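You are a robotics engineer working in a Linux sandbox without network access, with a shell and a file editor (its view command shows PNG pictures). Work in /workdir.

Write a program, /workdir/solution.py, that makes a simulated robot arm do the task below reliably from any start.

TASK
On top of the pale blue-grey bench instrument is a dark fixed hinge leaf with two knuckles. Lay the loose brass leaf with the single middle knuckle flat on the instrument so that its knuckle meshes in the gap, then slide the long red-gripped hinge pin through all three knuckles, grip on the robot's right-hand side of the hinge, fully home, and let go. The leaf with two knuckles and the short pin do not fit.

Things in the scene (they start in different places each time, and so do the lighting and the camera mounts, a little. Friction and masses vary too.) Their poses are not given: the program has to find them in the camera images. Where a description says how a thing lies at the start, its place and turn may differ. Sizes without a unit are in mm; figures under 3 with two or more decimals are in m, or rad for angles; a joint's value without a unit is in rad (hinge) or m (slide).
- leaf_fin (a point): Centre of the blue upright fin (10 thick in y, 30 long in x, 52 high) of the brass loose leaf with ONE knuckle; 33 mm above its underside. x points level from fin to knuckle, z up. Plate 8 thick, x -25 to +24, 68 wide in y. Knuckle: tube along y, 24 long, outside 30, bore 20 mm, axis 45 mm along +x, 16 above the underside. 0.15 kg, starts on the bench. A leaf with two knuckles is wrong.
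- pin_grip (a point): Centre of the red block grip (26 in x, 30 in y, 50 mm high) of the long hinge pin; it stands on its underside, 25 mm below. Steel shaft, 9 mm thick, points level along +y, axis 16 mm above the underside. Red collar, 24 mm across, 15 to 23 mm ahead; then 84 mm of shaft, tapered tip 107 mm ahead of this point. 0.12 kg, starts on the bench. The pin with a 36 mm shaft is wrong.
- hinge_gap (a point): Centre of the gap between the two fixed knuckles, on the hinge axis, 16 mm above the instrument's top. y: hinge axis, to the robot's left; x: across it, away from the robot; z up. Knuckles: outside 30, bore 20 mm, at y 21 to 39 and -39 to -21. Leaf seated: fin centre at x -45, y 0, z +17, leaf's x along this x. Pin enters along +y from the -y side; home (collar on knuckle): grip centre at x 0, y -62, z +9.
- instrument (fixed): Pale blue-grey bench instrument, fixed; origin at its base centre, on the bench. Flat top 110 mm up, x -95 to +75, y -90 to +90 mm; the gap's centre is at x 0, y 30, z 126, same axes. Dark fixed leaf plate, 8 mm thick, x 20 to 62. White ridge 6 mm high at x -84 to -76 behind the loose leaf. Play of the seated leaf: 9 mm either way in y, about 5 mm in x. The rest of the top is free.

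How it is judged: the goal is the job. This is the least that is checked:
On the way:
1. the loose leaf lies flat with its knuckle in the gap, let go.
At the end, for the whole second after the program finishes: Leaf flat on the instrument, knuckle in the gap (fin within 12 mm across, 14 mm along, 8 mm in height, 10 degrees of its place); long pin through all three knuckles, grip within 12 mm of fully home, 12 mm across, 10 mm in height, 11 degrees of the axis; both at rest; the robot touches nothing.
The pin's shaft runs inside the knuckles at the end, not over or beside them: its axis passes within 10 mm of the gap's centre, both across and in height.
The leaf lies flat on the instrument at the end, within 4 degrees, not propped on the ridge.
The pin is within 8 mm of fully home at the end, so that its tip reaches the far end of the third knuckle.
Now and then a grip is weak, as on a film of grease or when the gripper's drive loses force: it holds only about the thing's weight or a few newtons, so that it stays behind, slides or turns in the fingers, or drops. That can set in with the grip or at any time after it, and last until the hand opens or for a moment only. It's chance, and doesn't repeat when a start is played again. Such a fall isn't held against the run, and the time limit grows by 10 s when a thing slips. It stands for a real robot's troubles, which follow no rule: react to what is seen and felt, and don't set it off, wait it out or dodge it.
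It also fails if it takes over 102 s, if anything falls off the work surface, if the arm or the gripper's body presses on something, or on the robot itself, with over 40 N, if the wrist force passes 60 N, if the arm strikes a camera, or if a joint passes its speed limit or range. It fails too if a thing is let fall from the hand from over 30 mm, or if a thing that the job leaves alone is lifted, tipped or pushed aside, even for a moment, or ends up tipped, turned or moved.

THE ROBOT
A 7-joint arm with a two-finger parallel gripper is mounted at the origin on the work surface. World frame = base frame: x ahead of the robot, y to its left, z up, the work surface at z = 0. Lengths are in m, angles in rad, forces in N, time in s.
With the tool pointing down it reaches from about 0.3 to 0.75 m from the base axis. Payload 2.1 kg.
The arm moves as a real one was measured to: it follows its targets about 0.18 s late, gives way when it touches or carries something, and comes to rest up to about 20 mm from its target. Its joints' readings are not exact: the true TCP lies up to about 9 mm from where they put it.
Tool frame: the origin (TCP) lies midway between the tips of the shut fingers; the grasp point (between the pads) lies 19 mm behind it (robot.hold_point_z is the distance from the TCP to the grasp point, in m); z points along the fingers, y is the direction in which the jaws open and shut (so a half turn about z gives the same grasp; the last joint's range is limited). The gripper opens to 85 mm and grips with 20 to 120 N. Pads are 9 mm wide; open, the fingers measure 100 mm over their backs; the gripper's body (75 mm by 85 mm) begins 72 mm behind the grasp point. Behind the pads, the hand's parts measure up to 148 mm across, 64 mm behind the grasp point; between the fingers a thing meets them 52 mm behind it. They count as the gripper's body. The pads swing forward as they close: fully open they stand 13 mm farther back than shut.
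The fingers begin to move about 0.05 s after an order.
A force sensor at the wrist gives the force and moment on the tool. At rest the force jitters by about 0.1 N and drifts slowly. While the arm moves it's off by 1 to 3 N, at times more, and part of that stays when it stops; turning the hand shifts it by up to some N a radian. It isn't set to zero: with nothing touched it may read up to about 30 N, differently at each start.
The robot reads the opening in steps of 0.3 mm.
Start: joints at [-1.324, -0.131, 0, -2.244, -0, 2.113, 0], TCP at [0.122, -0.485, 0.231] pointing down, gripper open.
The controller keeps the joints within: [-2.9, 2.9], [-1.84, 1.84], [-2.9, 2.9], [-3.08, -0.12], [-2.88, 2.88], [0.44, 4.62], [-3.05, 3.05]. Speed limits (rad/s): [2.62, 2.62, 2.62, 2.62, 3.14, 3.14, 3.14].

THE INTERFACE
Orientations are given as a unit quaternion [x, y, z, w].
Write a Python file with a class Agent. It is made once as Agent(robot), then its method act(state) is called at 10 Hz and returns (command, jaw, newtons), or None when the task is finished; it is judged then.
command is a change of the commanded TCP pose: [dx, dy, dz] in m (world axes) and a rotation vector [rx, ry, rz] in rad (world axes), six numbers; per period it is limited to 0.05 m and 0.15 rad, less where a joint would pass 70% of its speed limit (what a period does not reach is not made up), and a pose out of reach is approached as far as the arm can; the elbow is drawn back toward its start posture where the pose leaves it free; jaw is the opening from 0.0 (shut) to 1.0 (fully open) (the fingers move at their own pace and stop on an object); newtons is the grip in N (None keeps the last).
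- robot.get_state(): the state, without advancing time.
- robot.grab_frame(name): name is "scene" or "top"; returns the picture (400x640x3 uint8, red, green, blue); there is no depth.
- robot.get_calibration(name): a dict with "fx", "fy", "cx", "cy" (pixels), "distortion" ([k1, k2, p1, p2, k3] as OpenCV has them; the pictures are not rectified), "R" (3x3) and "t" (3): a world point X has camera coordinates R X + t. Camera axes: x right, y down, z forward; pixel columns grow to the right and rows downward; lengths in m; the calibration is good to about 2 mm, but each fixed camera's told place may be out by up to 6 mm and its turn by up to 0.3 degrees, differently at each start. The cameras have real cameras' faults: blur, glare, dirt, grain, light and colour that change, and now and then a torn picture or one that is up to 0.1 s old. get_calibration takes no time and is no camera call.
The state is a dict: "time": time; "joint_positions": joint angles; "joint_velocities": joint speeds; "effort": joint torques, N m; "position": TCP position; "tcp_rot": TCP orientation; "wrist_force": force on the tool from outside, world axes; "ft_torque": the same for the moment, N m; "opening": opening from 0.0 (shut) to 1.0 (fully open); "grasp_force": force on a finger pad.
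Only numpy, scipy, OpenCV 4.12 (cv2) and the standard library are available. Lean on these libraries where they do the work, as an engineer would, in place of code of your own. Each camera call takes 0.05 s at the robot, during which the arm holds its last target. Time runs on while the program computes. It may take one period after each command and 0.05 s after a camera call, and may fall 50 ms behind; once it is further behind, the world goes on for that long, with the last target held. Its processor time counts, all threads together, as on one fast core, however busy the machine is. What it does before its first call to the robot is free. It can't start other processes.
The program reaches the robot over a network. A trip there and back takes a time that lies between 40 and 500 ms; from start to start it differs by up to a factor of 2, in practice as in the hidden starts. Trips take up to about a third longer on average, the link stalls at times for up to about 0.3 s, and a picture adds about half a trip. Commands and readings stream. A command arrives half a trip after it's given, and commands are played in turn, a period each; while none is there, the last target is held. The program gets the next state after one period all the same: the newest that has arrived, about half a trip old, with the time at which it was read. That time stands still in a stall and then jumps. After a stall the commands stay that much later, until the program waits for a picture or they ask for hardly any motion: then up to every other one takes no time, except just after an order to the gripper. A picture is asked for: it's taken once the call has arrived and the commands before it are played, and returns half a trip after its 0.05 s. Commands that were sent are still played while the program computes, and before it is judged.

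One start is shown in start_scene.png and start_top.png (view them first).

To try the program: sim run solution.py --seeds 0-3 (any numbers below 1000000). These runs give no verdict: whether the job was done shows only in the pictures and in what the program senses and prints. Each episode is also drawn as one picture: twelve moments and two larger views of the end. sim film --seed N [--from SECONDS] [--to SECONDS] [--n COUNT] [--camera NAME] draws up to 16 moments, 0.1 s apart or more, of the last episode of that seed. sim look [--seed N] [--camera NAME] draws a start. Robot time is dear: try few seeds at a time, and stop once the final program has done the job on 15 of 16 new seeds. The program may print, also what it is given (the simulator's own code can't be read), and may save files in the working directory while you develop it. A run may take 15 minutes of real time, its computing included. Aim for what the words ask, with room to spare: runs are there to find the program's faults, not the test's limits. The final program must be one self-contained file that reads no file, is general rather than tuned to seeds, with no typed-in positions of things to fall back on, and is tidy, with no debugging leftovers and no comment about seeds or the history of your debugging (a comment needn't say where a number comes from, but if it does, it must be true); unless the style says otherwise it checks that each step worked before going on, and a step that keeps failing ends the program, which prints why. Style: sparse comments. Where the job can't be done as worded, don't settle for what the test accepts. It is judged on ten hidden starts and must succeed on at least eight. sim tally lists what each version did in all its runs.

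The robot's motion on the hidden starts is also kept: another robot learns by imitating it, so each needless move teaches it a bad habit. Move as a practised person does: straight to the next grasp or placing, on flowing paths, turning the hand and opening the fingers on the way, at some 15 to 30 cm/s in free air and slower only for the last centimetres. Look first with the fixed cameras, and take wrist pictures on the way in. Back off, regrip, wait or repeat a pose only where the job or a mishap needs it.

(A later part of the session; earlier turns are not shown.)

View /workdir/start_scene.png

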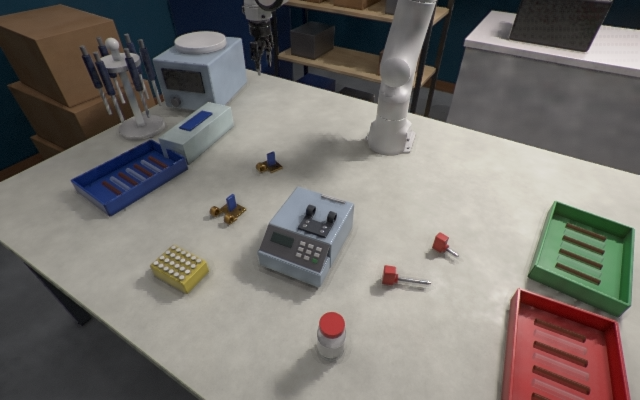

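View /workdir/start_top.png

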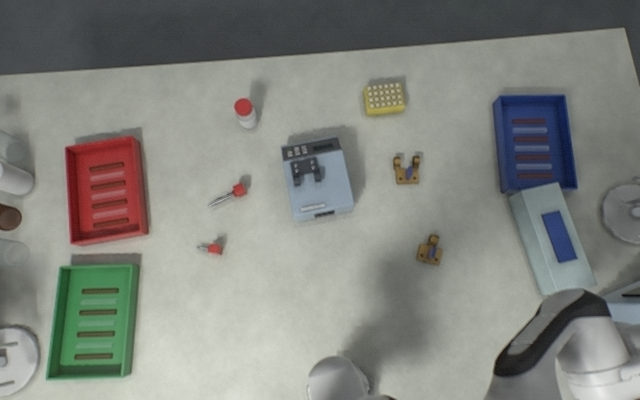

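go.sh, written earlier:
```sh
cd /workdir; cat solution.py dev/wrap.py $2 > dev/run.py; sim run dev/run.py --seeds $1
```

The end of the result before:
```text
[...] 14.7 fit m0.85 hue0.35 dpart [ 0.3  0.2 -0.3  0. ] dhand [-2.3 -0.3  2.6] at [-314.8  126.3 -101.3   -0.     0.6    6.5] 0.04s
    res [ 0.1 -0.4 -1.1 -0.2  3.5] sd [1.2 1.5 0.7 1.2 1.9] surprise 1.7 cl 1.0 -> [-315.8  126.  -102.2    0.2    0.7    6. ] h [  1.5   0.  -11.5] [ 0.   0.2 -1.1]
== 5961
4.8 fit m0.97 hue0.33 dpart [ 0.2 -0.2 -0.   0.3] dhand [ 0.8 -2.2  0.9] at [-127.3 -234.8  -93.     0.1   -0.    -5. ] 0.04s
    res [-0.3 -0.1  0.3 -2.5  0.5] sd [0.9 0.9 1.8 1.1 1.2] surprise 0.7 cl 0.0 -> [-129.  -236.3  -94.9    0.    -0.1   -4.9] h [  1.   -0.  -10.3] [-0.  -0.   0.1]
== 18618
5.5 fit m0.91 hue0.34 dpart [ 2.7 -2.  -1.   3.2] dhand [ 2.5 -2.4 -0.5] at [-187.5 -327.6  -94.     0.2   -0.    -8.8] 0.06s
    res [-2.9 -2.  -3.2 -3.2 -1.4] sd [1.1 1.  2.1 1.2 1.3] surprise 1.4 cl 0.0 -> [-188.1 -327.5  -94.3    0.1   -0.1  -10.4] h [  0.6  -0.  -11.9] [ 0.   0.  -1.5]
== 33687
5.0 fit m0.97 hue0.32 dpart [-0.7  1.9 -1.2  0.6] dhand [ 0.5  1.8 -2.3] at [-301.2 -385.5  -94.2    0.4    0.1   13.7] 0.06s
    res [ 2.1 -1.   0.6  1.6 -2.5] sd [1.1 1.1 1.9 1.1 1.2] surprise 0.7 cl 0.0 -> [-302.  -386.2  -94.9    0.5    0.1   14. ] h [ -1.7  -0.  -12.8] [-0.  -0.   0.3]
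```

```bash
cd /workdir/dev && export OMP_NUM_THREADS=1 && cat > /tmp/p.py <<'E'
from ed import *
rep("self.hue() / 0.08","self.hue() / 0.07")
sub("    def set_down(self, part):","    def find_again(",'''    def set_down(self, part):
        """Stand the part on the instrument, with a light grip so that it levels itself, and let go."""
        place, threaded = pose(part.parking), part is self.pin and self.threaded(self.carried())
        if threaded and self.at_hinge(self.carried())[1, 3] > -112 * MM:
            place = flattened(self.at_hinge(self.carried()), HOME[2])
        else:
            if threaded:
                yield from self.withdraw(np.inf)
            yield from self.travel(self.to_carry(moved(place, 38 * MM * Z)), 30 * MM, 0, 3 * MM)
        self.squeeze = 20
        yield from self.lower(place, 7.0)
        yield from self.release()

    def recover(self, part):
        """Get the hand empty and find out where the parts now are."""
        was_set_down = False
        for _ in range(3):
            try:
                if self.holding():
                    yield from self.set_down(part)
                    was_set_down = True
            except Mishap as mishap:
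                print(f'While setting it down: {mishap}.')
                yield from self.back_off(25 * MM * Z, 0.1)
        if self.holding():
            raise Failure(f'could not set the {part.name} down')
        self.held, self.loaded, self.jaw, self.squeeze = None, False, GAP, GRIP_FORCE
        if not was_set_down:
            yield from self.wait(4)
        if norm(self.aim[:3, 3] - part.pose[:3, 3]) < 50 * MM:
            yield from self.back_off(65 * MM * Z, 0.18)
        if not (was_set_down and self.see_at_rest(part)):
            yield from self.find_again(part)
        if part is self.pin and not self.see_at_rest(self.leaf):
            yield from self.find_again(self.leaf)

''')
save()
E
PYTHONPATH=. python3 /tmp/p.py && python3 loc.py 29905 46810 9667 && cd .. && bash dev/go.sh 16,18-20 | cut -c1-200
```

```text
29905 ['scene', 'top'] True [(-0.46, array([307., 295.,  15.]), array([0., 1., 0.])), (0.28, array([425., 304.,  25.]), array([0., 0., 1.])), (0.92, array([640., -13., 135.]), array([0., 0., 1.]))] 1.73
46810 ['scene'] True [(0.93, array([ 493., -336.,   13.]), array([-1.,  0.,  0.])), (0.12, array([197., -91.,  25.]), array([ 0.,  0., -1.])), (0.95, array([577., 106., 125.]), array([0., 1., 0.]))] 1.09
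   pick z [ 0.7 -0.  -0.7] put z [ 0.  -0.7 -0.7] [370.  264.7  25. ] [0. 1. 0.] 0.32
9667 ['scene'] False [(0.24, array([ 428., -217.,   13.]), array([1., 0., 0.])), (0.77, array([601.,  96., 125.]), array([0., 1., 0.]))] 0.64
seed 16: ran (41.98 s, 1.58 s of it while the program computed)
  peaks (forces smoothed over 0.04 s; joint_speed as a share of its limit): {'wrist_N': 8.18, 'joint_speed': 0.54}
  printed:
    5.5 fit m0.91 hue0.18 dpart [-1.   2.2 -0.6  0.4] dhand [ 0.7  1.  -1.4] at [ -97.1 -233.1  -93.7    0.    -0.    23.1] 0.06s
        res [ 2.5 -0.2  0.4  0.8 -1.7] sd [1.1 1.1 2.  1.2 1.4] surprise 0.8 cl 0.0 -> [ -99.6 -235.7  -96.6    0.1    0.    23.4] h [-7.7 -0.1 -8.5] [-0.  -0.   0.1]
    8.7 fit m0.94 hue0.24 dpart [ 0.5 -0.6 -0.2  2.5] dhand [ 1.4 -1.6 -0.6] at [-41.8  -0.3  54.3  -0.1  -2.6  -0.1] 0.12s
        res [-0.7 -0.4  2.4  0.2 -1.9 -1.2] sd [0.9 0.8 1.6 1.6 1.1 1.2] surprise 1.9 cl 0.0 -> [-41.7  -0.6  54.3  -0.1  -0.7  -0.3] h [ -5.3  -0.3 -11.4] [-0.   0.6  0.3]
    10.2 touch -0.0 [-44.5   0.6  16.9  -0.1  -0.1  -0.3] h [ -5.3  -0.3 -11.4] [-0.   0.6  0.3] e [-4.8  2.3 -3.6  1.5 13.  -2.1]
    11.0 fit m0.94 hue0.19 dpart [-0.5  0.5  0.   0.6] dhand [ 0.1 -0.2  0. ] at [-45.    1.1  17.    0.    0.   -0.8] 0.03s
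    15.0 fit m0.88 hue0.25 dpart [ 0.8  0.  -0.9  0. ] dhand [-3.1 -0.7  3.3] at [-213.7  177.7 -102.5   -0.    -0.    12.2] 0.07s
        res [-0.  -1.2 -0.5  4.6] sd [1.1 1.4 1.2 1.8] surprise 2.1 cl 0.0 -> [-215.9  177.2 -104.5   -0.     0.    12.3] h [-1.1  0.  -6.9] [0. 0. 0.]
    The grip on the pin is weak: gripping again.
    16.3 fit m0.89 hue0.25 dpart [ 0.7  0.4 -0.8  0. ] dhand [-2.3 -0.6  2.5] at [-213.3  178.2 -102.5   -0.    -0.    12.2] 0.06s
        res [ 0.3 -1.1 -0.4  3.4] sd [1.1 1.3 1.2 1.7] surprise 1.7 cl 0.0 -> [-214.6  177.9 -103.6   -0.     0.    12.3] h [-1.5  0.  -6. ] [0. 0. 0.]
    The grip on the pin is weak: gripping again.
    17.6 fit m0.89 hue0.26 dpart [ 0.7  0.4 -0.8  0. ] dhand [-1.3 -0.2  1.4] at [-212.7  178.7 -102.4   -0.    -0.    12.3] 0.03s
        res [ 0.4 -1.1 -0.1  1.9] sd [1.  1.2 1.2 1.8] surprise 0.9 cl 0.0 -> [-213.6  178.5 -103.3   -0.    -0.    12.3] h [-1.6  0.  -5.3] [0. 0. 0.]
    The grip on the pin is weak: gripping again.
    Mishap with the pin: the grip stays weak.
    20.8 fit m0.93 hue0.22 dpart [-0.  -0.   0.   0.2] dhand [ 0.  -0.3  0. ] at [-45.    1.1  17.    0.    0.   -0.7] 0.04s
    The pin has tipped over: standing it up.
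    Mishap with the pin: the fingers did not close on it.
    27.3 fit m0.94 hue0.21 dpart [-0.1  0.   0.   0.2] dhand [ 1.4  0.3 -1.7] at [-45.2   1.1  17.    0.    0.   -0.8] 0.09s
    31.1 fit m0.89 hue0.23 dpart [ 0.2  0.3 -0.2  0. ] dhand [-0.6 -0.1  0.6] at [-210.9  179.8 -101.6    0.1   -0.3   11.6] 0.03s
        res [ 0.3 -0.3 -0.1  0.9] sd [1.  1.2 1.1 1.6] surprise 0.5 cl 0.0 -> [-211.2  179.8 -102.     0.1   -0.3   11.6] h [ -1.1   0.  -12.4] [0. 0. 0.]
    34.7 fit m0.80 hue0.12 dpart [-1.  -0.4  1.2  0. ] dhand [ 0.9  2.6 -2.7] at [  -0.4 -156.4   11.7   -1.5   -0.1   -2.4] 0.05s
        res [-0.   1.7  2.3  2.3 -3.1] sd [1.5 1.3 0.7 1.2 1.4] surprise 2.8 cl 1.0 -> [  -0.  -155.8   10.5   -1.8   -0.    -2.3] h [ -1.7   0.  -14.6] [ 0.  -0.3  2.2]
    38.0 short -0.8 [ -0.7 -61.2  11.5  -1.2  -0.2  -0.1] h [ -1.7   0.  -14.6] [ 0.  -0.3  2.2] e [-3.4  4.4 -0.3  3.2 14.  -1.2]
    40.1 fit m0.97 hue0.15 dpart [ 0.3 -0.8  0.   0. ] dhand [ 1.7 -0.1 -1.6] at [ -0.4 -62.    9.    0.    0.   -0.1] 0.08s
    40.5 fit m0.92 hue0.23 dpart [0.5 0.5 0.  0.9] dhand [ 1.7 -0.1 -1.6] at [-44.7   1.6  17.    0.    0.    0.1] 0.12s
    Done: the leaf is seated and the pin is home.
    log 29905
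seed 18: ran (25.07 s, 0.72 s of it while the program computed)
  peaks (forces smoothed over 0.04 s; joint_speed as a share of its limit): {'wrist_N': 6.35, 'joint_speed': 0.33}
  printed:
    5.3 fit m0.97 hue0.34 dpart [-2.2  4.1 -1.4  0. ] dhand [-0.4  3.  -2.2] at [-122.5 -365.6  -94.5   -0.1    0.    16.1] 0.06s
        res [ 4.9 -0.6 -0.   3.1 -2.1] sd [0.9 0.9 1.6 1.1 1.1] surprise 0.9 cl 0.0 -> [-124.  -367.5  -96.2    0.     0.1   16.2] h [-7.9 -0.  -9.1] [-0. -0.  0.]
    8.8 fit m0.96 hue0.35 dpart [ 0.3 -0.6 -0.   0.6] dhand [ 2.3 -2.5 -1.2] at [-41.7   0.3  54.6   0.    0.   -0.5] 0.13s
        res [-0.7 -0.2 -0.3  0.6 -2.9 -2.1] sd [0.7 0.7 1.3 1.3 1.1 1.2] surprise 1.9 cl 0.0 -> [-41.7  -0.   54.4  -0.   -0.1  -0.2] h [ -8.2  -0.3 -10.6] [-0.  -0.1  0.1]
    10.4 touch -0.3 [-44.2   0.9  16.6  -0.1  -0.2  -0.2] h [ -8.2  -0.3 -10.6] [-0.  -0.1  0.1] e [-4.5  4.2 -3.7  0.8 14.8 -1.6]
    11.1 fit m0.94 hue0.33 dpart [-0.8 -0.1  0.   0.2] dhand [ 0.7 -1.  -0.2] at [-44.8   0.8  17.    0.    0.    0.1] 0.04s
    14.9 fit m0.92 hue0.21 dpart [ 0.4  0.1 -0.4  0. ] dhand [-1.9 -1.6  2.3] at [-279.2  150.7 -101.8   -0.    -0.    20.4] 0.04s
        res [ 0.1 -0.6  0.3 -1.5  3.1] sd [1.1 0.8 0.7 1.1 1.5] surprise 1.7 cl 1.0 -> [-281.   150.  -103.5   -0.1    0.    20.6] h [-0.2  0.  -7.5] [ 0.  -0.1  0.3]
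    18.4 fit m0.91 hue0.29 dpart [-1.2 -1.   1.9  0. ] dhand [-0.1  0.5 -0.2] at [  -2.6 -157.2   12.9   -1.5    0.2   -2.6] 0.05s
        res [-0.7  2.3  2.3  0.5 -0.2] sd [1.2 1.2 0.7 1.1 1.2] surprise 2.7 cl 1.0 -> [  -2.5 -157.    11.5   -1.4    0.1   -1.9] h [-1.2  0.1 -9.8] [0.  0.  1.9]
    21.5 short 0.4 [  0.3 -62.4  10.1  -1.    0.2  -0.1] h [-1.2  0.1 -9.8] [0.  0.  1.9] e [-4.4  5.  -2.5  2.9 14.7 -2.3]
    23.4 fit m0.92 hue0.25 dpart [2.2 1.2 0.  0. ] dhand [ 0.9 -0.1 -0.9] at [  2.3 -60.9   9.    0.    0.   -0.1] 0.07s
    23.6 fit m0.92 hue0.33 dpart [ 0.7 -0.2  0.   1.2] dhand [ 1.   0.  -1.1] at [-44.1   0.7  17.    0.    0.    1.2] 0.11s
    Done: the leaf is seated and the pin is home.
    log 15300
seed 19: ran (24.34 s, 0.67 s of it while the program computed)
  peaks (forces smoothed over 0.04 s; joint_speed as a share of its limit): {'wrist_N': 7.11, 'joint_speed': 0.31}
  printed:
    5.0 fit m0.94 hue0.40 dpart [-1.6  4.7 -2.2  0.8] dhand [-0.1  2.8 -2.2] at [-108.2 -358.9  -95.4   -0.1    0.    15.3] 0.06s
        res [ 5.2 -1.6 -0.8  2.8 -2.1] sd [1.  0.9 1.7 1.1 1.2] surprise 1.0 cl 0.0 -> [-110.5 -361.6  -97.9   -0.     0.1   15. ] h [-7.9 -0.  -7.2] [ 0.   0.  -0.4]
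    8.3 fit m0.95 hue0.41 dpart [-0.4 -0.1  0.5  2.3] dhand [ 1.2 -1.4 -0.6] at [-42.8   0.5  55.2  -0.   -2.5   0.5] 0.08s
        res [-0.   0.7  2.3 -0.5 -1.6 -1.1] sd [0.8 0.7 1.5 1.5 1.1 1.1] surprise 1.9 cl 0.0 -> [-42.8   0.2  54.6  -0.   -0.7  -0. ] h [-7.3 -0.3 -9.7] [ 0.   0.6 -0.5]
    9.7 touch 0.3 [-44.9   0.7  17.3  -0.1   0.   -0.2] h [-7.3 -0.3 -9.7] [ 0.   0.6 -0.5] e [-4.6  5.6 -2.6  0.9 12.7  0.8]
    10.4 fit m0.95 hue0.34 dpart [-1.9  1.4  0.   2.3] dhand [ 0.3 -0.5 -0.1] at [-47.3   1.5  17.    0.    0.   -2.5] 0.06s
    14.1 fit m0.87 hue0.33 dpart [ 0.3 -0.4 -0.2  0. ] dhand [-1.5 -1.8  1.2] at [ -53.9  243.  -101.5   -0.     0.1    7.6] 0.06s
        res [-0.4 -0.3  0.3 -1.7  2. ] sd [1.  1.1 0.7 1.2 1.4] surprise 1.5 cl 1.0 -> [ -55.4  242.6 -103.4   -0.1    0.2    7.7] h [ -0.7   0.  -11.9] [-0.  -0.   0.3]
    17.7 fit m0.87 hue0.46 dpart [-0.6 -0.3  0.8  0. ] dhand [ 0.7  0.8 -1.2] at [  -2.6 -156.7   12.9   -1.6    0.1   -2.1] 0.04s
        res [-0.1  1.1  2.   0.6 -1.5] sd [1.3 1.1 0.7 1.1 1.2] surprise 2.5 cl 1.0 -> [  -2.4 -156.6   12.2   -1.7    0.1   -1.1] h [ -1.    0.1 -14.5] [ 0.  -0.2  1.4]
    20.6 short 1.9 [ -1.1 -63.9   9.8  -0.5   0.2  -0.3] h [ -1.    0.1 -14.5] [ 0.  -0.2  1.4] e [-4.9  5.9 -3.1  3.1 13.4  0.3]
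    22.6 fit m0.96 hue0.43 dpart [1.1 1.3 0.  0. ] dhand [ 0.8  0.1 -0.9] at [ -0.2 -62.4   9.    0.    0.   -0.3] 0.06s
    22.9 fit m0.92 hue0.35 dpart [ 2.6 -0.9  0.   1.7] dhand [ 0.8  0.1 -0.9] at [-44.5   1.1  17.    0.    0.   -0.7] 0.12s
    Done: the leaf is seated and the pin is home.
    log 17878
seed 20: ran (24.18 s, 0.75 s of it while the program computed)
  peaks (forces smoothed over 0.04 s; joint_speed as a share of its limit): {'wrist_N': 6.05, 'joint_speed': 0.33}
  printed:
    4.9 fit m0.93 hue0.48 dpart [ 2.5 -2.7 -0.   2.8] dhand [ 1.1 -3.4  1.8] at [-114.5 -334.9  -93.3   -0.     0.    27.9] 0.06s
        res [-3.6 -1.  -2.8 -3.8  1.4] sd [0.9 0.9 1.7 1.2 1.3] surprise 1.4 cl 0.0 -> [-114.7 -334.7  -93.1   -0.1   -0.1   26.7] h [-1.8 -0.  -8.8] [ 0.   0.  -1.7]
    8.0 fit m0.94 hue0.41 dpart [-0.6 -1.   1.1  2.5] dhand [-0.3 -0.3  0.4] at [-45.3  -1.9  55.1  -0.1   0.8   2.5] 0.04s
        res [-0.8  1.3 -0.9 -2.3 -0.2  0.6] sd [0.8 0.8 1.6 1.5 1.1 1.1] surprise 1.8 cl 0.0 -> [-45.8  -1.9  54.3  -0.1   0.3   1.3] h [-1.6  0.1 -9.5] [ 0.  -0.3 -2.7]
    9.6 touch -0.1 [-43.6   0.1  16.9  -0.1  -0.2  -0.1] h [-1.6  0.1 -9.5] [ 0.  -0.3 -2.7] e [-6.2 -2.5 -1.3  1.5 11.2 -0.9]
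    10.2 fit m0.90 hue0.33 dpart [-0.2 -0.6  0.   2.3] dhand [-0.1 -0.   0.1] at [-43.7  -0.4  17.    0.    0.    2.2] 0.04s
    14.1 fit m0.91 hue0.29 dpart [-0.4  0.1  0.4  0. ] dhand [-1.7 -1.5  1.9] at [-170.7  184.8 -101.    -0.    -0.    11.4] 0.04s
        res [ 0.1  0.6  0.3 -1.4  2.6] sd [1.1 1.2 0.7 1.1 1.5] surprise 1.4 cl 1.0 -> [-171.7  184.6 -102.1   -0.1    0.    11.5] h [  0.3   0.  -10. ] [ 0.  -0.1  0.3]
    17.6 fit m0.81 hue0.16 dpart [ 0.2 -1.5  0.9  0. ] dhand [ 0.4 -0.  -0.3] at [  -0.1 -157.2   11.9   -1.5    0.1    1.8] 0.05s
        res [-1.5  0.8 -1.5 -0.1 -0.5] sd [1.3 0.9 0.7 1.2 1.4] surprise 1.9 cl 1.0 -> [  -0.4 -156.6   11.3   -1.4    0.1    0.7] h [ -0.4   0.1 -11.1] [ 0.   0.  -0.6]
    20.5 short 0.6 [  0.6 -62.6  10.2  -0.6   0.1   0. ] h [ -0.4   0.1 -11.1] [ 0.   0.  -0.6] e [-6.2 -2.1 -0.7  3.7 11.6 -0.3]
    22.4 fit m0.90 hue0.23 dpart [-0.4  0.3  0.   0. ] dhand [ 0.8 -0.  -0.8] at [  0.2 -62.3   9.    0.    0.    0. ] 0.05s
    22.7 fit m0.91 hue0.42 dpart [0.  0.  0.  0.6] dhand [ 0.8 -0.  -0.7] at [-43.7  -0.4  17.    0.    0.    2.8] 0.15s
    Done: the leaf is seated and the pin is home.
    log 9462
seed 16 drawn, picture: /workdir/pics/film_35_16.png
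seed 18 drawn, picture: /workdir/pics/film_35_18.png
seed 19 drawn, picture: /workdir/pics/film_35_19.png
seed 20 drawn, picture: /workdir/pics/film_35_20.png
4 run
```

```bash
cd /workdir/dev && export OMP_NUM_THREADS=1 && python3 - <<'E'
import pickle,numpy as np
for k,(a,b) in ((29905,(13.8,19)),(29905,(29.8,32)),(4740,(19.5,23))):
  d=pickle.load(open('/workdir/log/r%d.pkl'%k,'rb'));print(k)
  print(' | '.join('%.1f j%.0f o%.1f f%.0f'%(l['st']['time'],l['jaw']*1e3,l['st']['opening']*85,l['st']['grasp_force']) for l in d['log'] if a<l['st']['time']<b))
  print([(round(p[2]['time'],1),round(p[2]['grasp_force'])) for p in d['pics']])
E
cd ..; sim film --seed 16 --from 19 --to 31 --n 12 --camera scene
```

```text
29905
13.9 j48 o47.9 f0 | 14.0 j48 o47.9 f0 | 14.1 j48 o47.9 f0 | 14.2 j0 o47.9 f0 | 14.3 j0 o47.9 f0 | 14.4 j0 o47.9 f0 | 14.5 j0 o42.1 f0 | 14.6 j0 o28.3 f0 | 14.7 j40 o23.8 f69 | 15.2 j40 o25.8 f3 | 15.3 j40 o25.8 f3 | 15.4 j40 o32.9 f0 | 15.5 j40 o39.9 f0 | 15.6 j0 o39.9 f0 | 15.7 j0 o39.9 f0 | 15.8 j0 o39.9 f0 | 15.9 j0 o32.9 f0 | 16.0 j40 o24.1 f69 | 16.5 j40 o25.3 f17 | 16.6 j40 o25.3 f17 | 16.7 j40 o30.1 f0 | 16.8 j40 o39.9 f0 | 16.9 j0 o39.9 f0 | 17.0 j0 o39.9 f0 | 17.1 j0 o39.9 f0 | 17.2 j0 o34.1 f0 | 17.3 j40 o24.1 f69 | 17.7 j40 o25.6 f8 | 17.9 j40 o25.6 f8 | 17.9 j40 o32.9 f0 | 18.1 j40 o39.9 f0 | 18.1 j47 o39.9 f0 | 18.2 j47 o39.9 f0 | 18.4 j47 o39.9 f0 | 18.4 j47 o45.6 f0 | 18.6 j47 o46.9 f0 | 18.6 j47 o46.9 f0 | 18.8 j47 o46.9 f0 | 18.9 j47 o46.9 f0 | 18.9 j47 o46.9 f0
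[(0.2, 0), (0.6, 0), (5.5, 69), (8.7, 68), (11.0, 0), (15.0, 3), (16.3, 17), (17.6, 10), (20.1, 0), (20.8, 0), (26.6, 0), (27.3, 0), (31.1, 69), (34.7, 69), (40.1, 0), (40.5, 0)]
29905
29.8 j48 o47.9 f0 | 29.9 j48 o47.9 f0 | 30.0 j48 o47.9 f0 | 30.1 j48 o47.9 f0 | 30.2 j0 o47.9 f0 | 30.3 j0 o47.9 f0 | 30.4 j0 o47.9 f0 | 30.5 j0 o43.4 f0 | 30.6 j0 o28.3 f2 | 30.7 j0 o24.3 f69 | 31.2 j0 o24.3 f69 | 31.3 j0 o24.3 f69 | 31.4 j0 o24.3 f69 | 31.5 j0 o24.3 f69 | 31.6 j0 o24.3 f69 | 31.7 j0 o24.3 f69 | 31.8 j0 o24.3 f69 | 31.9 j0 o24.3 f69 | 32.0 j0 o24.3 f69
[(0.2, 0), (0.6, 0), (5.5, 69), (8.7, 68), (11.0, 0), (15.0, 3), (16.3, 17), (17.6, 10), (20.1, 0), (20.8, 0), (26.6, 0), (27.3, 0), (31.1, 69), (34.7, 69), (40.1, 0), (40.5, 0)]
4740
19.6 j47 o46.9 f0 | 19.6 j47 o46.9 f0 | 19.8 j47 o46.9 f0 | 19.8 j0 o46.9 f0 | 19.9 j0 o46.9 f0 | 20.1 j0 o46.9 f0 | 20.1 j0 o36.1 f0 | 20.2 j40 o24.3 f69 | 20.7 j40 o25.8 f6 | 20.8 j40 o25.8 f6 | 20.9 j40 o37.9 f0 | 21.0 j40 o39.9 f0 | 21.1 j0 o39.9 f0 | 21.2 j0 o39.9 f0 | 21.3 j0 o39.9 f0 | 21.4 j0 o29.1 f0 | 21.5 j0 o24.3 f69 | 22.0 j0 o24.3 f69 | 22.1 j0 o24.3 f69 | 22.2 j0 o24.3 f69 | 22.3 j0 o24.3 f69 | 22.4 j0 o24.3 f69 | 22.5 j0 o24.3 f69 | 22.6 j0 o24.3 f69 | 22.7 j0 o24.3 f69 | 22.8 j0 o24.3 f69 | 22.9 j0 o24.3 f69 | 23.0 j0 o24.3 f69
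[(0.2, 0), (0.5, 0), (4.9, 67), (8.2, 73), (11.8, 73), (15.1, 73), (17.1, 0), (20.6, 8), (21.8, 69), (24.8, 0), (30.2, 0), (33.5, 0), (36.5, 0), (39.7, 0), (45.2, 0)]
picture: /workdir/pics/part_0_16.png
```

View /workdir/pics/part_0_16.png

```bash
cd /workdir/dev && export OMP_NUM_THREADS=1 && cat > loc4.py <<'E'
from replay import *
P=[];orf=solution.refine_jointly
def rj(views,shape,T,fr):
    m,U=orf(views,shape,T,fr)
    if m>.6:
        p=Patch(views[0],[(shape,U)]);p.compare([U]);P.append(p)
        print('    up',U[2,:3].round(),(U[:3,3]*1e3).round(),'m %.3f'%m,'trace %.3f'%np.mean(shaft_trace(views,[U]*len(views),U[None,:3,:3])))
    return m,U
solution.refine_jointly=rj
for k in sys.argv[1:]:
  d,a=start(k);L=d['log'];ps=[i for i,p in enumerate(d['pics']) if p[3] and 'recover' in L[p[3]-1]['w']];print(k,a.pin.pose[:3,3]*1e3)
  a.leaf.pose=a.hinge@pose(SEAT);part=a.pin
  a.robot.i=ps[0];print(a.locate(part,{'scene':a.look('scene',part)},.78),part.pose[2,:3].round())
sheet(P[:30],n=5)
E
python3 loc4.py 29905 13865 5605 21212 4740
```

View /workdir/pics/r2.png

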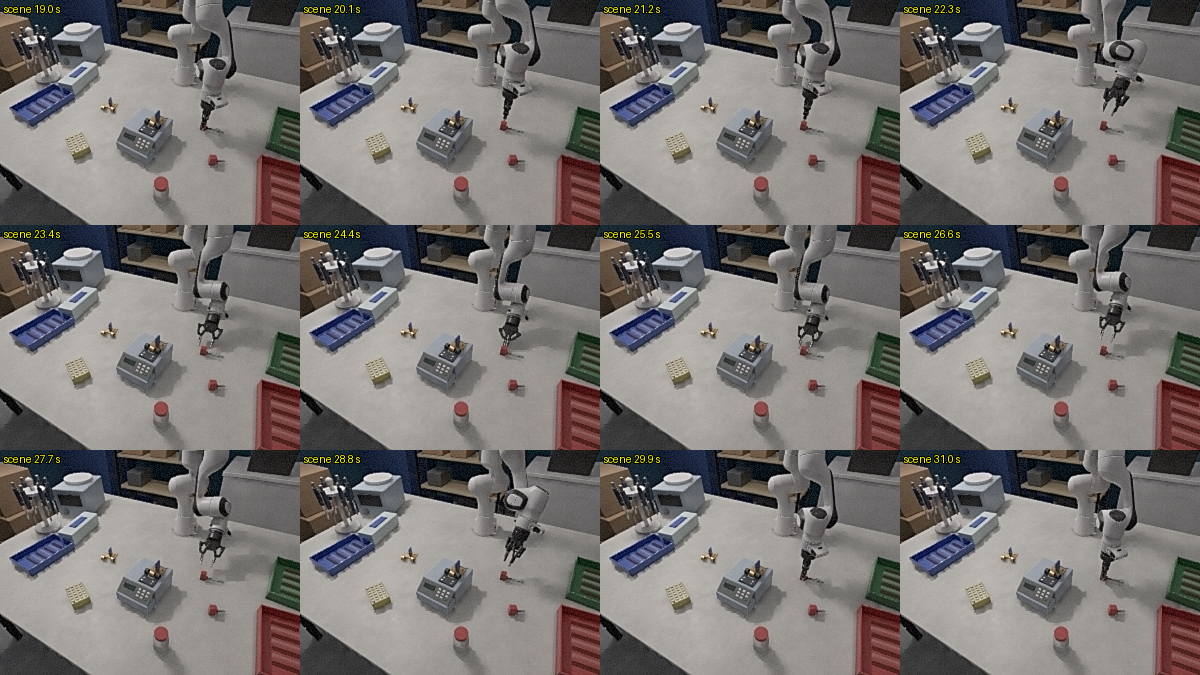

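```text
29905 [398.7 264.1  25. ]
    up [0. 0. 1.] [402. 266.  25.] m 0.918 trace 0.151
    up [1. 0. 0.] [389. 264.  13.] m 0.918 trace 0.155
    up [-1.  0.  0.] [389. 264.  13.] m 0.862 trace 0.130
    up [0. 1. 0.] [389. 266.  15.] m 0.879 trace 0.150
    up [ 0.  0. -1.] [402. 266.  25.] m 0.857 trace 0.175
True [1. 0. 0.]
13865 [406.4 400.1  25. ]
    up [0. 0. 1.] [502. 227.  25.] m 0.810 trace 0.055
    up [1. 0. 0.] [504. 225.  13.] m 0.910 trace 0.126
    up [-1.  0.  0.] [504. 227.  13.] m 0.861 trace 0.140
    up [0. 1. 0.] [506. 224.  15.] m 0.925 trace 0.143
    up [ 0.  0. -1.] [512. 228.  25.] m 0.816 trace 0.044
True [0. 1. 0.]
5605 [399.5 422.4  25. ]
    up [0. 0. 1.] [370. 408.  25.] m 0.882 trace 0.135
    up [1. 0. 0.] [357. 409.  13.] m 0.946 trace 0.139
    up [-1.  0.  0.] [358. 410.  13.] m 0.881 trace 0.150
    up [0. 1. 0.] [363. 413.  15.] m 0.935 trace -0.016
    up [ 0.  0. -1.] [367. 411.  25.] m 0.819 trace 0.145
    up [0. 1. 0.] [571.  73. 125.] m 0.938 trace 0.032
True [1. 0. 0.]
21212 [456.9 351.5  25. ]
    up [0. 0. 1.] [512. 212.  25.] m 0.762 trace 0.058
    up [1. 0. 0.] [505. 208.  13.] m 0.958 trace 0.123
    up [-1.  0.  0.] [503. 208.  13.] m 0.925 trace 0.163
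    up [0. 1. 0.] [506. 208.  15.] m 0.940 trace 0.034
    up [ 0.  0. -1.] [516. 212.  25.] m 0.681 trace 0.165
True [1. 0. 0.]
4740 [505.7 293.4  25. ]
    up [0. 0. 1.] [552. 322.  25.] m 0.825 trace 0.146
    up [1. 0. 0.] [541. 325.  13.] m 0.899 trace 0.143
    up [-1.  0.  0.] [540. 325.  13.] m 0.946 trace 0.123
    up [0. 1. 0.] [544. 326.  15.] m 0.938 trace -0.002
    up [ 0.  0. -1.] [552. 323.  25.] m 0.850 trace 0.122
True [-1.  0.  0.]
```

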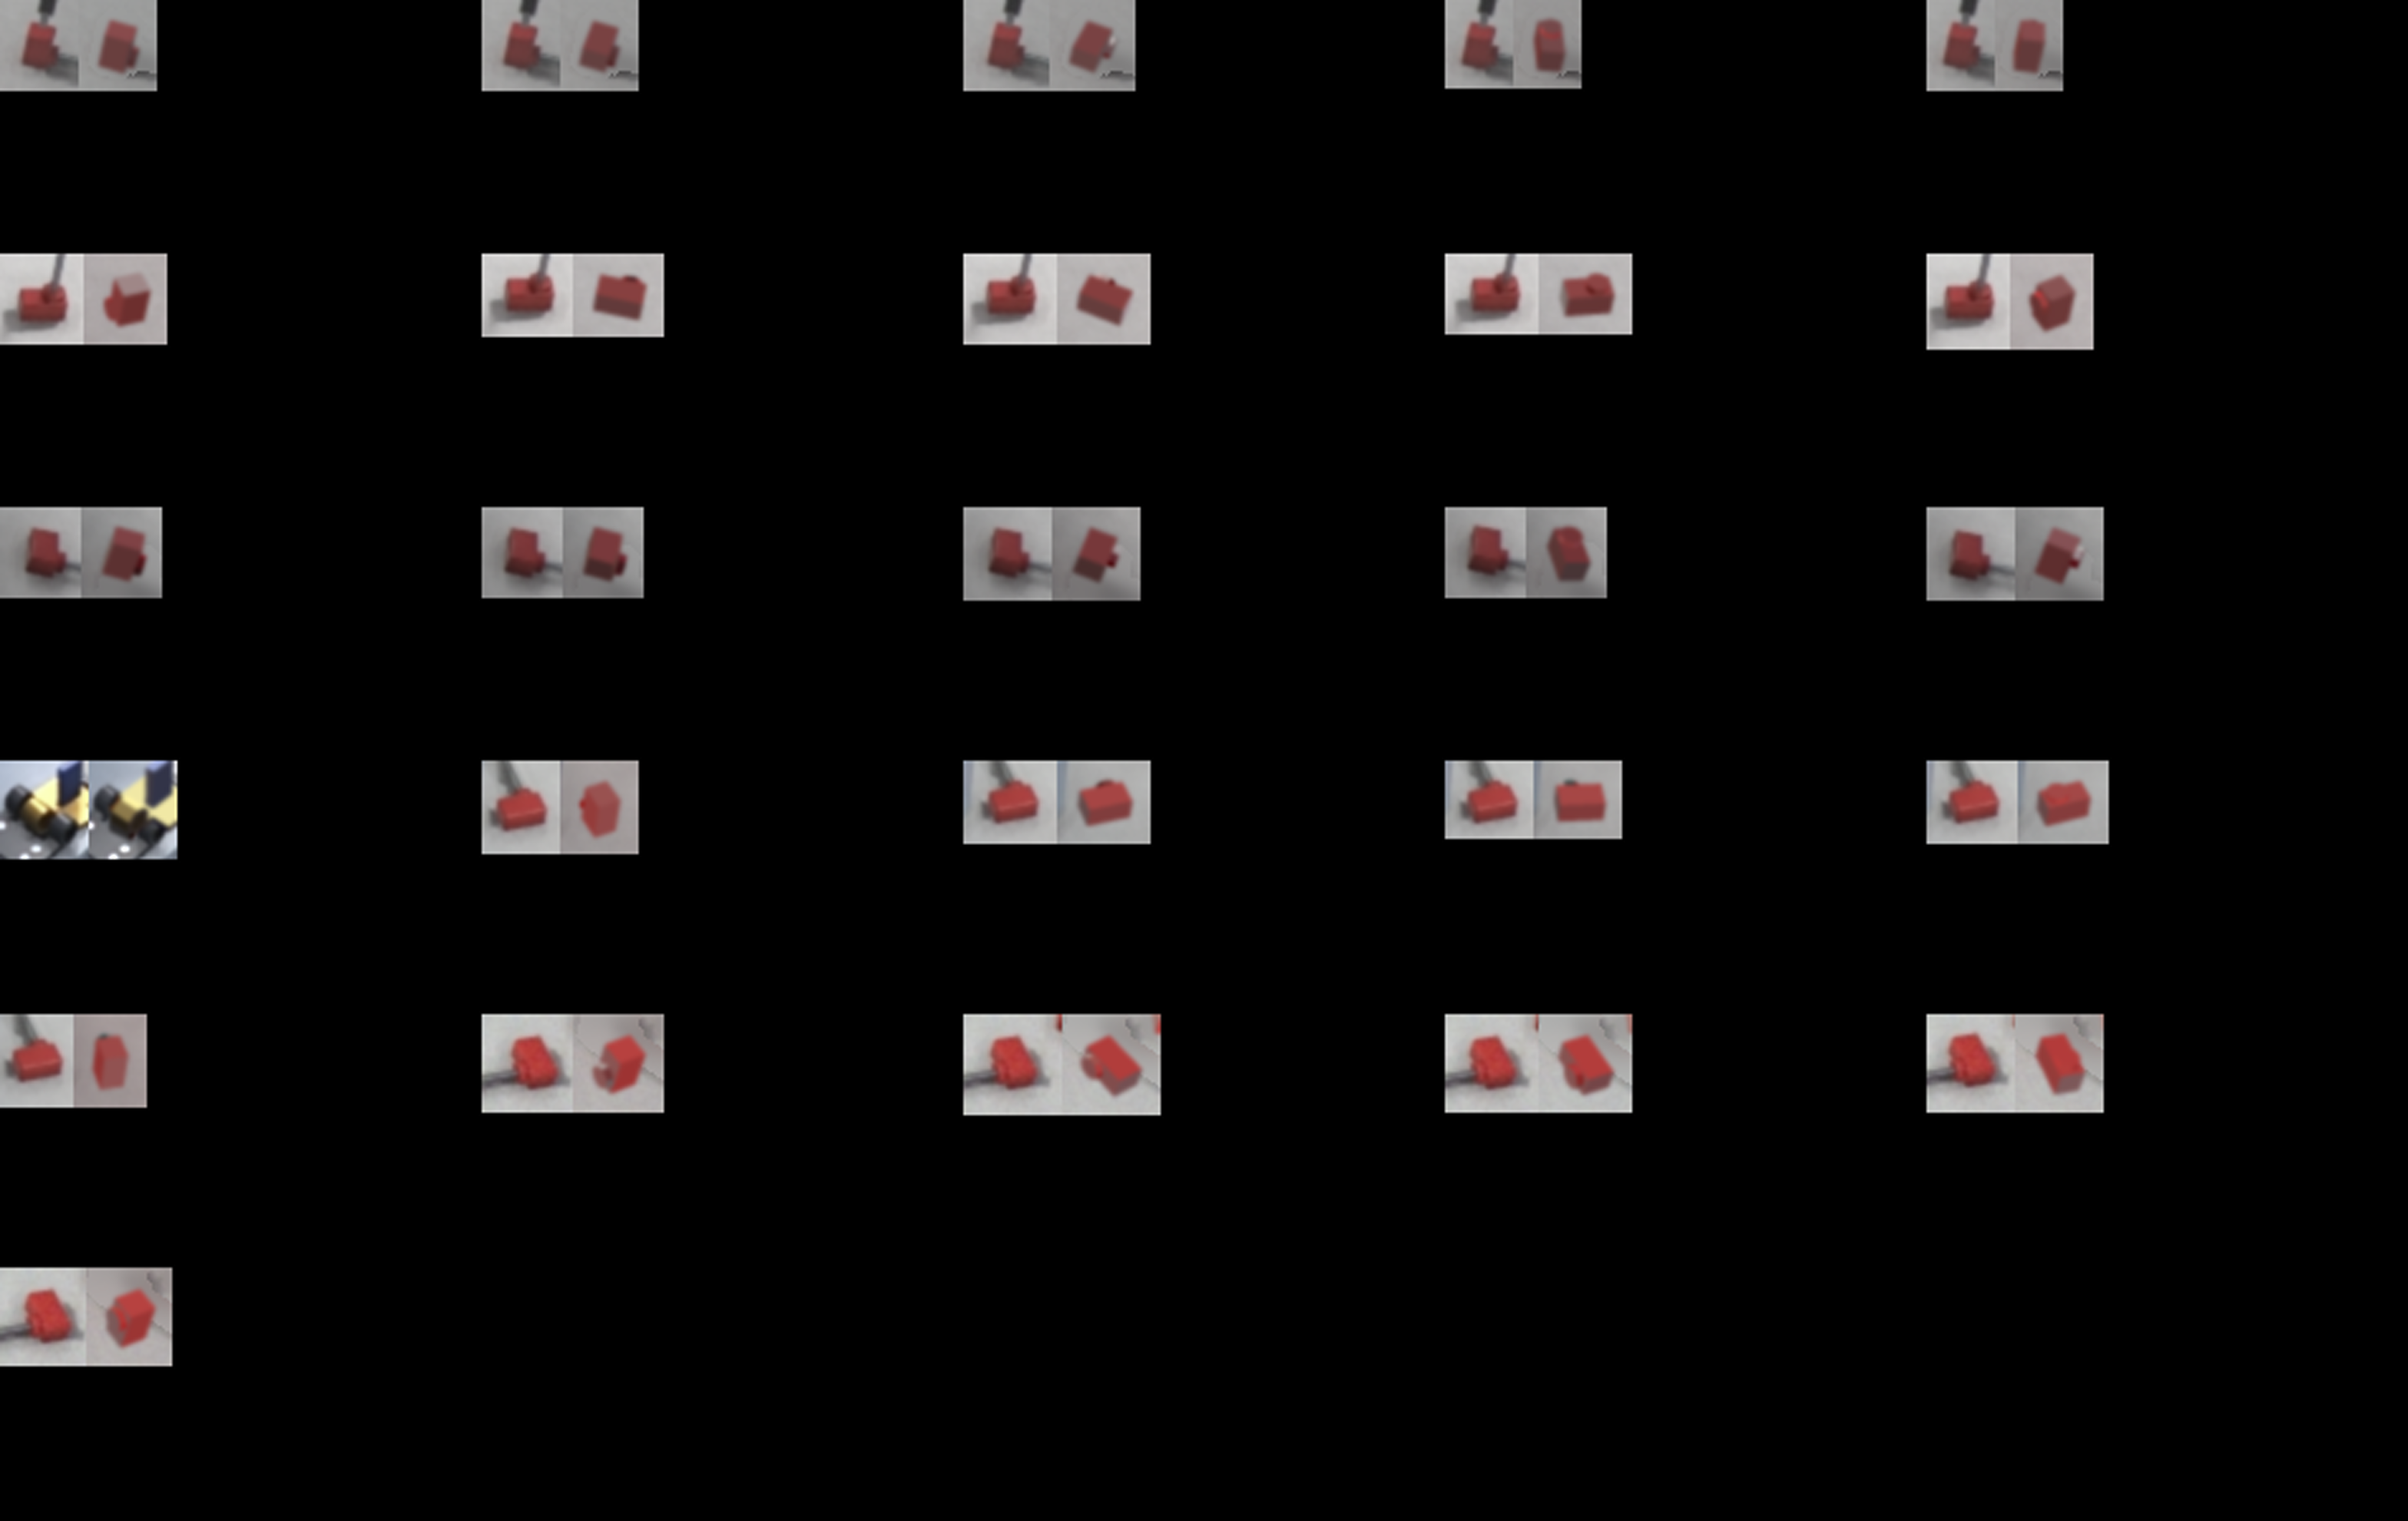

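```bash
cd /workdir/dev && export OMP_NUM_THREADS=1 && cat > /tmp/p.py <<'E'
from ed import *
rep("amount = a - 0.6 * abs(b - 0.55 * a)","amount = a - abs(b - 0.55 * a)")
sub("    def see_at_rest(self, part):","    # ---- moving",'''    def see_at_rest(self, part):
        """Measure a part that has been let go; False if it doesn't stand about where it was left."""
        T = flattened(part.pose, TOP * (part.pose[2, 3] > TOP) + part.height)
        shape, freedoms = (LEAF, ON_SURFACE) if part is self.leaf else (PIN_GRIP, shifts([X, Y]))
        for _ in range(2):
            view = self.look('scene', part)
            match, seen, _, _ = self.fit_with_hand(view, shape, T, freedoms)
            if match > GOOD_MATCH and norm(between(T, seen)[:3]) < 12 * MM:
                part.pose = seen if part is self.leaf or self.threaded(seen) else true_up_shaft(view, seen, Z)[0]
                return True
        return False

''')
rep("""        for _ in range(3):
            self.jaw = 0""","""        for _ in range(8):
            self.jaw = 0""")
rep("raise Mishap('the grip stays weak')","raise Failure(f'the grip on the {part.name} stays weak')")
rep("""        was_set_down = False
""","")
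rep("""                    was_set_down = True
""","")
rep("""        if not was_set_down:
            yield from self.wait(4)
""","""        yield from self.wait(4, lambda: self.opening() > GAP - 3 * MM)
""")
sub("        if not (was_set_down and","    def plan_righting",'''        yield from self.find_again(part)
        if part is self.pin:
            yield from self.find_again(self.leaf)

    def find_again(self, part):
        """Unless the part stands where it was left, get out of the top camera's way and search for it."""
        if part.pose[2, 2] > 0.95 and self.see_at_rest(part):
            return
        y = self.aim[1, 3]
        for side in (-np.sign(y), np.sign(y)):
            place = np.array([0.35, np.clip(y + 0.27 * side, -0.4, 0.4), 0.27])
            goal = pose(place, turn(np.arctan2(place[1], place[0]) * Z) @ DOWN)
            yield from self.follow(self.route(goal, 0, 0), lambda: False)
            yield from self.wait(4)
            self.rest_force = np.array(self.state['wrist_force'])
            if self.locate(part):
                return
        raise Failure(f'cannot find the {part.name} lying in a way that it can be gripped')

    def locate(self, part):
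        views = {name: self.look(name, part) for name in self.cameras}
        marks, fit = (PIN_MARKS, fit_fallen_pin) if part is self.pin else (LEAF_MARKS, fit_fallen_leaf)
        found = []
        for level in (0, TOP):
            for point in blobs([views['top']], marks, level, 0.1):
                on_top = distance_to_box(apply(inv(self.hinge), point)[:2], CASE[0][:2], mm(80, 60, 0)[:2]) < 0
                taken = any(distance_to_box(apply(inv(T), point + 15 * MM * Z), *shape.bounds) < 0
                            for shape, T in views['top'].scenery)
                around = point + mm(25, 25, 25) * [[-1, 0, 0.3], [1, 0, 0.3], [0, -1, 0.3], [0, 1, 0.3]]
                seen_by = [view for name, view in views.items() if self.in_sight(name, around)]
                if on_top == (level == TOP) and seen_by and not taken:
                    found.append(fit(seen_by, point))
        match, T = max(found, key=lambda f: f[0], default=(0, None))
        self.found = found
        if match < GOOD_MATCH:
            return False
        aligned = pose([*T[:2, 3], TOP + part.height], self.hinge[:3, :3])
        shaft_hidden = part is self.pin and self.at_hinge(T)[1, 3] > -100 * MM and T[2, 3] > TOP + 20 * MM
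        part.pose = aligned if shaft_hidden and self.threaded(aligned) else T
        return True

''')
rep("""        self.points = np.vstack(points)
""","""        self.points = np.vstack(points)
        self.bounds = self.points.min(0), self.points.max(0)
""")
sub("        for shape, T in others:\n            boxes +=","    def clearance",'''        return boxes + [(T, *TALL_PARTS.get(shape, shape.bounds)) for shape, T in others]

''')
rep("ACROSS_X = turn","TALL_PARTS = {LEAF: (mm(-15, -5, -33), mm(15, 5, 26)), PIN_GRIP: (mm(-13, -15, -25), mm(13, 60, 25))}\nACROSS_X = turn")
rep("""def blobs(views""","""LEAF_MARKS = [('brass', 8 * MM, 20 * MM), ('blue', 35 * MM, 8 * MM)]
PIN_MARKS = [('red', 26 * MM, 8 * MM)]


def blobs(views""")
rep("blobs(views, [('brass', 8 * MM, 20 * MM), ('blue', 35 * MM, 8 * MM)], 0, 0.015)","blobs(views, LEAF_MARKS, 0, 0.015)")
rep("blobs(views, [('red', 30 * MM, 8 * MM)], 0, 0.2)","blobs(views, PIN_MARKS, 0, 0.2)")
rep("PIN_MARKS = [('red', 26","PIN_MARKS = [('red', 30")
rep("""        found.append((match + 0.4 * np.mean(shaft_trace(views, [T] * len(views), T[None, :3, :3])), match, T))
""","""        shaft = np.mean(shaft_trace(views, [T] * len(views), T[None, :3, :3]))
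        found.append((match + 0.4 * shaft + 0.01 * up[2], match, T))
""")
save()
E
PYTHONPATH=. python3 /tmp/p.py && python3 t4.py | cut -c1-70 && cat >> wrap.py <<'E'
    def locate(s,part):
        r=super().locate(part);print('%.1f locate'%s.state['time'],r,[(round(float(m),2),(s.at_hinge(U)[:3,3]*1e3).round().tolist(),U[2,:3].round(1).tolist()) for m,U in s.found]);return r
E
cat > drop.py <<'E'

_W=Agent
class Agent(_W):
    def __init__(s,r):
        super().__init__(r);k=int(abs(s.cal['top']['t'][0])*1e6);g=np.random.default_rng(k);s.who=WHO;s.at=g.integers(*WHEN);s.n=0
    def tamper(s,c):
        if s.n or s.loaded and s.held.name==s.who: s.n+=1
        if s.n and s.at<=s.n<s.at+LEN:
            if s.n==s.at: print('inject',s.n,_fmt(s.at_hinge(s.carried())))
            return c[0],min(c[1]+1,(s.width+.0008)/STROKE),20
        return c
E
(echo "WHO='leaf';WHEN=(4,24);LEN=3"; cat drop.py) > /tmp/x.py; cd ..; bash dev/go.sh 6,8,9 /tmp/x.py | grep -v '   res' | cut -c1-220
```

```text
0 0.64 [591.3  63.3  -9.8] [522.5 370.2  20.9] [-0.3 -0.1  0. ] [0.3 0
1 0.93 [590.2 110.9  11.9] [583.9 326.1 -17.3] [ 0.2 -0.  -0.2] [ 0.4 
2 0.76 [607.4  57.  -11.9] [417.2 314.3  15.6] [-0.4 -0.2 -0.1] [ 0.4 
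3 0.68 [575.1  54.7   2.7] [581.4 268.3 -10.3] [-0.1  0.3 -0.2] [ 0.4 
4 0.66 [615.6  96.6  -4.9] [538.3 269.9  -5.1] [-0.6  0.1 -0.1] [ 0.2 
5 0.88 [621.1  76.4 -10.5] [486.7 261.4  21.1] [-0.4 -0.3  0.1] [0.2 0
6 0.83 [600.2  63.7  -2.6] [535.1 329.1 -20.9] [-0.9 -0.7 -0.2] [0.2 0
7 0.60 [603.6 102.3  -6.6] [493.3 262.3  21.8] [ 0.2  0.3 -0.2] [-0.2 
8 1.02 [588.2 108.4   6.8] [530.8 268.3 -11.3] [-0.8 -0.3  0.4] [ 0.6 
9 0.82 [611.6  62.4   7.6] [545.8 283.1  -9.5] [-1.2 -0.5 -0.2] [0.9 0
10 0.66 [623.9  56.   -8.7] [406.4 400.1 -16.6] [-0.5  0.3 -0.1] [ 0.7
11 0.59 [579.9  73.4 -11.8] [399.5 422.4   7.8] [-0.9 -0.7  0.3] [ 0.3
seed 6: ran (26.1 s, 1.22 s of it while the program computed)
  peaks (forces smoothed over 0.04 s; joint_speed as a share of its limit): {'wrist_N': 7.35, 'joint_speed': 0.23}
  printed:
    4.9 fit m0.96 hue0.32 dpart [ 0.7 -0.8 -0.   1.9] dhand [ 0.9 -2.1  0.7] at [-126.7 -237.2  -93.2   -0.     0.    -2.9] 0.06s
    inject 19 [-64.2 -39.6  75.5  -0.2  -0.5  -0.4]
    Mishap with the leaf: it slipped out of the fingers.
    7.9 fit m0.75 hue0.00 dpart [23.7  4.8  0.   3.5] dhand [ 1.4  0.5 -1.6] at [-104.1 -229.9  -93.     0.     0.    -1.2] 0.29s
    8.3 fit m0.75 hue0.01 dpart [23.6  4.8  0.   2.8] dhand [ 1.5  0.5 -1.7] at [-104.3 -229.8  -93.     0.     0.    -2. ] 0.27s
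    11.2 locate True [(0.95, [-47.0, 1.0, 17.0], [0.0, 0.0, 1.0])]
    15.6 fit m0.92 hue0.26 dpart [-0.3  0.2  0.3  0. ] dhand [ 0.7 -0.5 -0.5] at [ -76.4  262.  -101.1    0.     0.2  -18.3] 0.05s
    19.4 fit m0.90 hue0.40 dpart [-1.6 -1.4  2.4  0. ] dhand [ 0.7  0.1 -0.6] at [  -2.3 -157.8   13.6   -1.5    0.2   -2. ] 0.07s
    22.4 short 0.9 [ -0.9 -62.9   9.5  -0.7   0.1  -0.2] h [ -1.8  -0.3 -16.6] [ 0.  -0.3  1.1] e [-5.2  0.1 -2.2  2.7  9.3 -3. ]
    24.4 fit m0.94 hue0.40 dpart [1.1 0.9 0.  0. ] dhand [ 0.4  0.6 -0.8] at [  0.1 -62.    9.    0.    0.   -0.2] 0.05s
    24.6 fit m0.94 hue0.33 dpart [-0.2 -0.5  0.   1.1] dhand [ 0.4  0.6 -0.8] at [-47.    0.5  17.    0.    0.    1.6] 0.12s
    Done: the leaf is seated and the pin is home.
    log 5961
seed 8: ran (34.9 s, 1.46 s of it while the program computed)
  peaks (forces smoothed over 0.04 s; joint_speed as a share of its limit): {'wrist_N': 6.77, 'joint_speed': 0.36}
  printed:
    5.5 fit m0.92 hue0.34 dpart [ 2.2 -1.6 -0.8  4. ] dhand [ 2.5 -2.5 -0.4] at [-188.1 -329.9  -94.    -0.     0.    -8. ] 0.05s
    inject 21 [-88.2 -88.2  66.1  -0.1  -0.3  -2.6]
    Mishap with the leaf: it slipped out of the fingers.
    8.8 fit m0.62 hue0.00 dpart [-16.7  29.9   0.   11.4] dhand [ 1.9  0.2 -2.2] at [-203.3 -295.2  -93.     0.     0.   -23.4] 0.37s
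    9.3 fit m0.62 hue0.00 dpart [-16.8  30.    0.   11.3] dhand [ 2.1  0.1 -2.3] at [-203.4 -295.1  -93.     0.     0.   -23.2] 0.41s
    12.5 locate True [(0.88, [-76.0, -5.0, 22.0], [-0.1, -0.1, 1.0])]
    18.1 fit m0.96 hue0.41 dpart [-1.6  0.7  1.4  3.4] dhand [ 1.8  0.2 -2.1] at [-49.7   0.8  56.5   0.   -3.3   0.2] 0.13s
    20.7 touch -1.1 [-44.   -0.3  15.9  -0.1  -0.2   0.2] h [ -8.1  -0.1 -12.5] [-0.   3.1  0.2] e [-2.   0.4 -3.   1.8 10.  -2.5]
    21.4 fit m0.91 hue0.37 dpart [ 0.1 -0.   0.   0.7] dhand [ 0.4 -0.1 -0.4] at [-42.5   0.   17.    0.    0.    0.9] 0.04s
    24.9 fit m0.88 hue0.41 dpart [ 2.3 -0.8 -2.   0. ] dhand [ 0.4 -2.  -0.1] at [ -33.4  164.3 -103.2    0.    -0.1  -17.3] 0.08s
    28.2 fit m0.90 hue0.24 dpart [-0.4 -1.   1.1  0. ] dhand [-0.7  1.4 -0.3] at [   0.6 -157.5   12.3   -1.6    0.2   -1.6] 0.05s
    31.2 short 2.4 [  1.2 -64.4   9.8  -0.4   0.   -0.1] h [ -2.4   0.2 -11.3] [ 0.  0. -1.] e [-0.5  0.9 -2.   2.4  8.8 -4.9]
    33.2 fit m0.91 hue0.38 dpart [-0.3  2.1  0.   0. ] dhand [-0.   0.6 -0.4] at [  1.2 -62.3   9.    0.    0.   -0.1] 0.06s
    33.5 fit m0.90 hue0.40 dpart [0.7 0.2 0.  0.5] dhand [-0.   0.7 -0.4] at [-41.8   0.1  17.    0.    0.    1.4] 0.07s
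    Done: the leaf is seated and the pin is home.
    log 18618
seed 9: ran (33.42 s, 1.33 s of it while the program computed)
  peaks (forces smoothed over 0.04 s; joint_speed as a share of its limit): {'wrist_N': 7.41, 'joint_speed': 0.29}
  printed:
    4.8 fit m0.96 hue0.32 dpart [-0.7  2.1 -1.4  0.4] dhand [ 0.3  1.6 -2. ] at [-299.3 -391.4  -94.4   -0.1   -0.    13.7] 0.05s
    inject 23 [-130.9 -125.2   57.3   -0.3   -0.1    4.9]
    Mishap with the leaf: it slipped out of the fingers.
    8.3 fit m0.29 hue0.01 dpart [-8.3 -2.   0.  15.9] dhand [ 0.7 -1.4  0.1] at [-308.5 -391.5  -93.     0.     0.    -1.6] 0.47s
    8.9 fit m0.28 hue0.01 dpart [-1.8 -0.4  0.   3.9] dhand [ 0.7 -1.4  0.1] at [-301.9 -390.7  -93.     0.     0.    10.4] 0.39s
    12.1 locate True [(0.94, [-72.0, -52.0, 22.0], [-0.1, 0.1, 1.0])]
    17.4 fit m0.94 hue0.33 dpart [-0.   0.9 -0.5  1.3] dhand [ 0.2 -0.3 -0.1] at [-46.    0.1  52.5  -0.1   1.3  -0.1] 0.06s
    19.0 touch -1.7 [-43.6  -0.4  15.3  -0.1  -0.3   0. ] h [-4.8 -0.  -9. ] [ 0.  -1.1 -0.1] e [-6.   3.8 -3.8  2.6 13.2 -1. ]
    19.7 fit m0.95 hue0.27 dpart [-0.5 -1.1  0.   0. ] dhand [ 0.5 -1.4  0.3] at [-42.5  -0.9  17.    0.    0.    0.1] 0.06s
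    23.1 fit m0.86 hue0.11 dpart [ 0.8 -0.5 -0.6  0. ] dhand [-0.5 -2.8  0.8] at [ -33.8  226.6 -101.9    0.     0.1  -16.7] 0.05s
    26.7 fit m0.93 hue0.58 dpart [-1.2 -0.3  1.3  0. ] dhand [ 0.1  0.3 -0.3] at [   0.4 -156.4   12.8   -1.6    0.2   -0.7] 0.06s
    29.8 short 0.8 [  1.1 -62.8  10.2  -1.   -0.   -0.1] h [ -0.2   0.  -13.5] [ 0.  -0.1  0.1] e [-6.   3.7 -3.6  4.  13.6 -2.1]
    31.8 fit m0.95 hue0.46 dpart [2.  1.1 0.  0. ] dhand [ 0.4 -0.6 -0. ] at [  3.2 -61.9   9.    0.    0.   -0.1] 0.06s
    32.0 fit m0.94 hue0.25 dpart [ 0.1 -0.   0.   0. ] dhand [ 0.6 -0.5 -0.2] at [-42.4  -0.9  17.    0.    0.    0.1] 0.05s
    Done: the leaf is seated and the pin is home.
    log 33687
seed 6 drawn, picture: /workdir/pics/film_38_6.png
seed 8 drawn, picture: /workdir/pics/film_38_8.png
seed 9 drawn, picture: /workdir/pics/film_38_9.png
3 run
```

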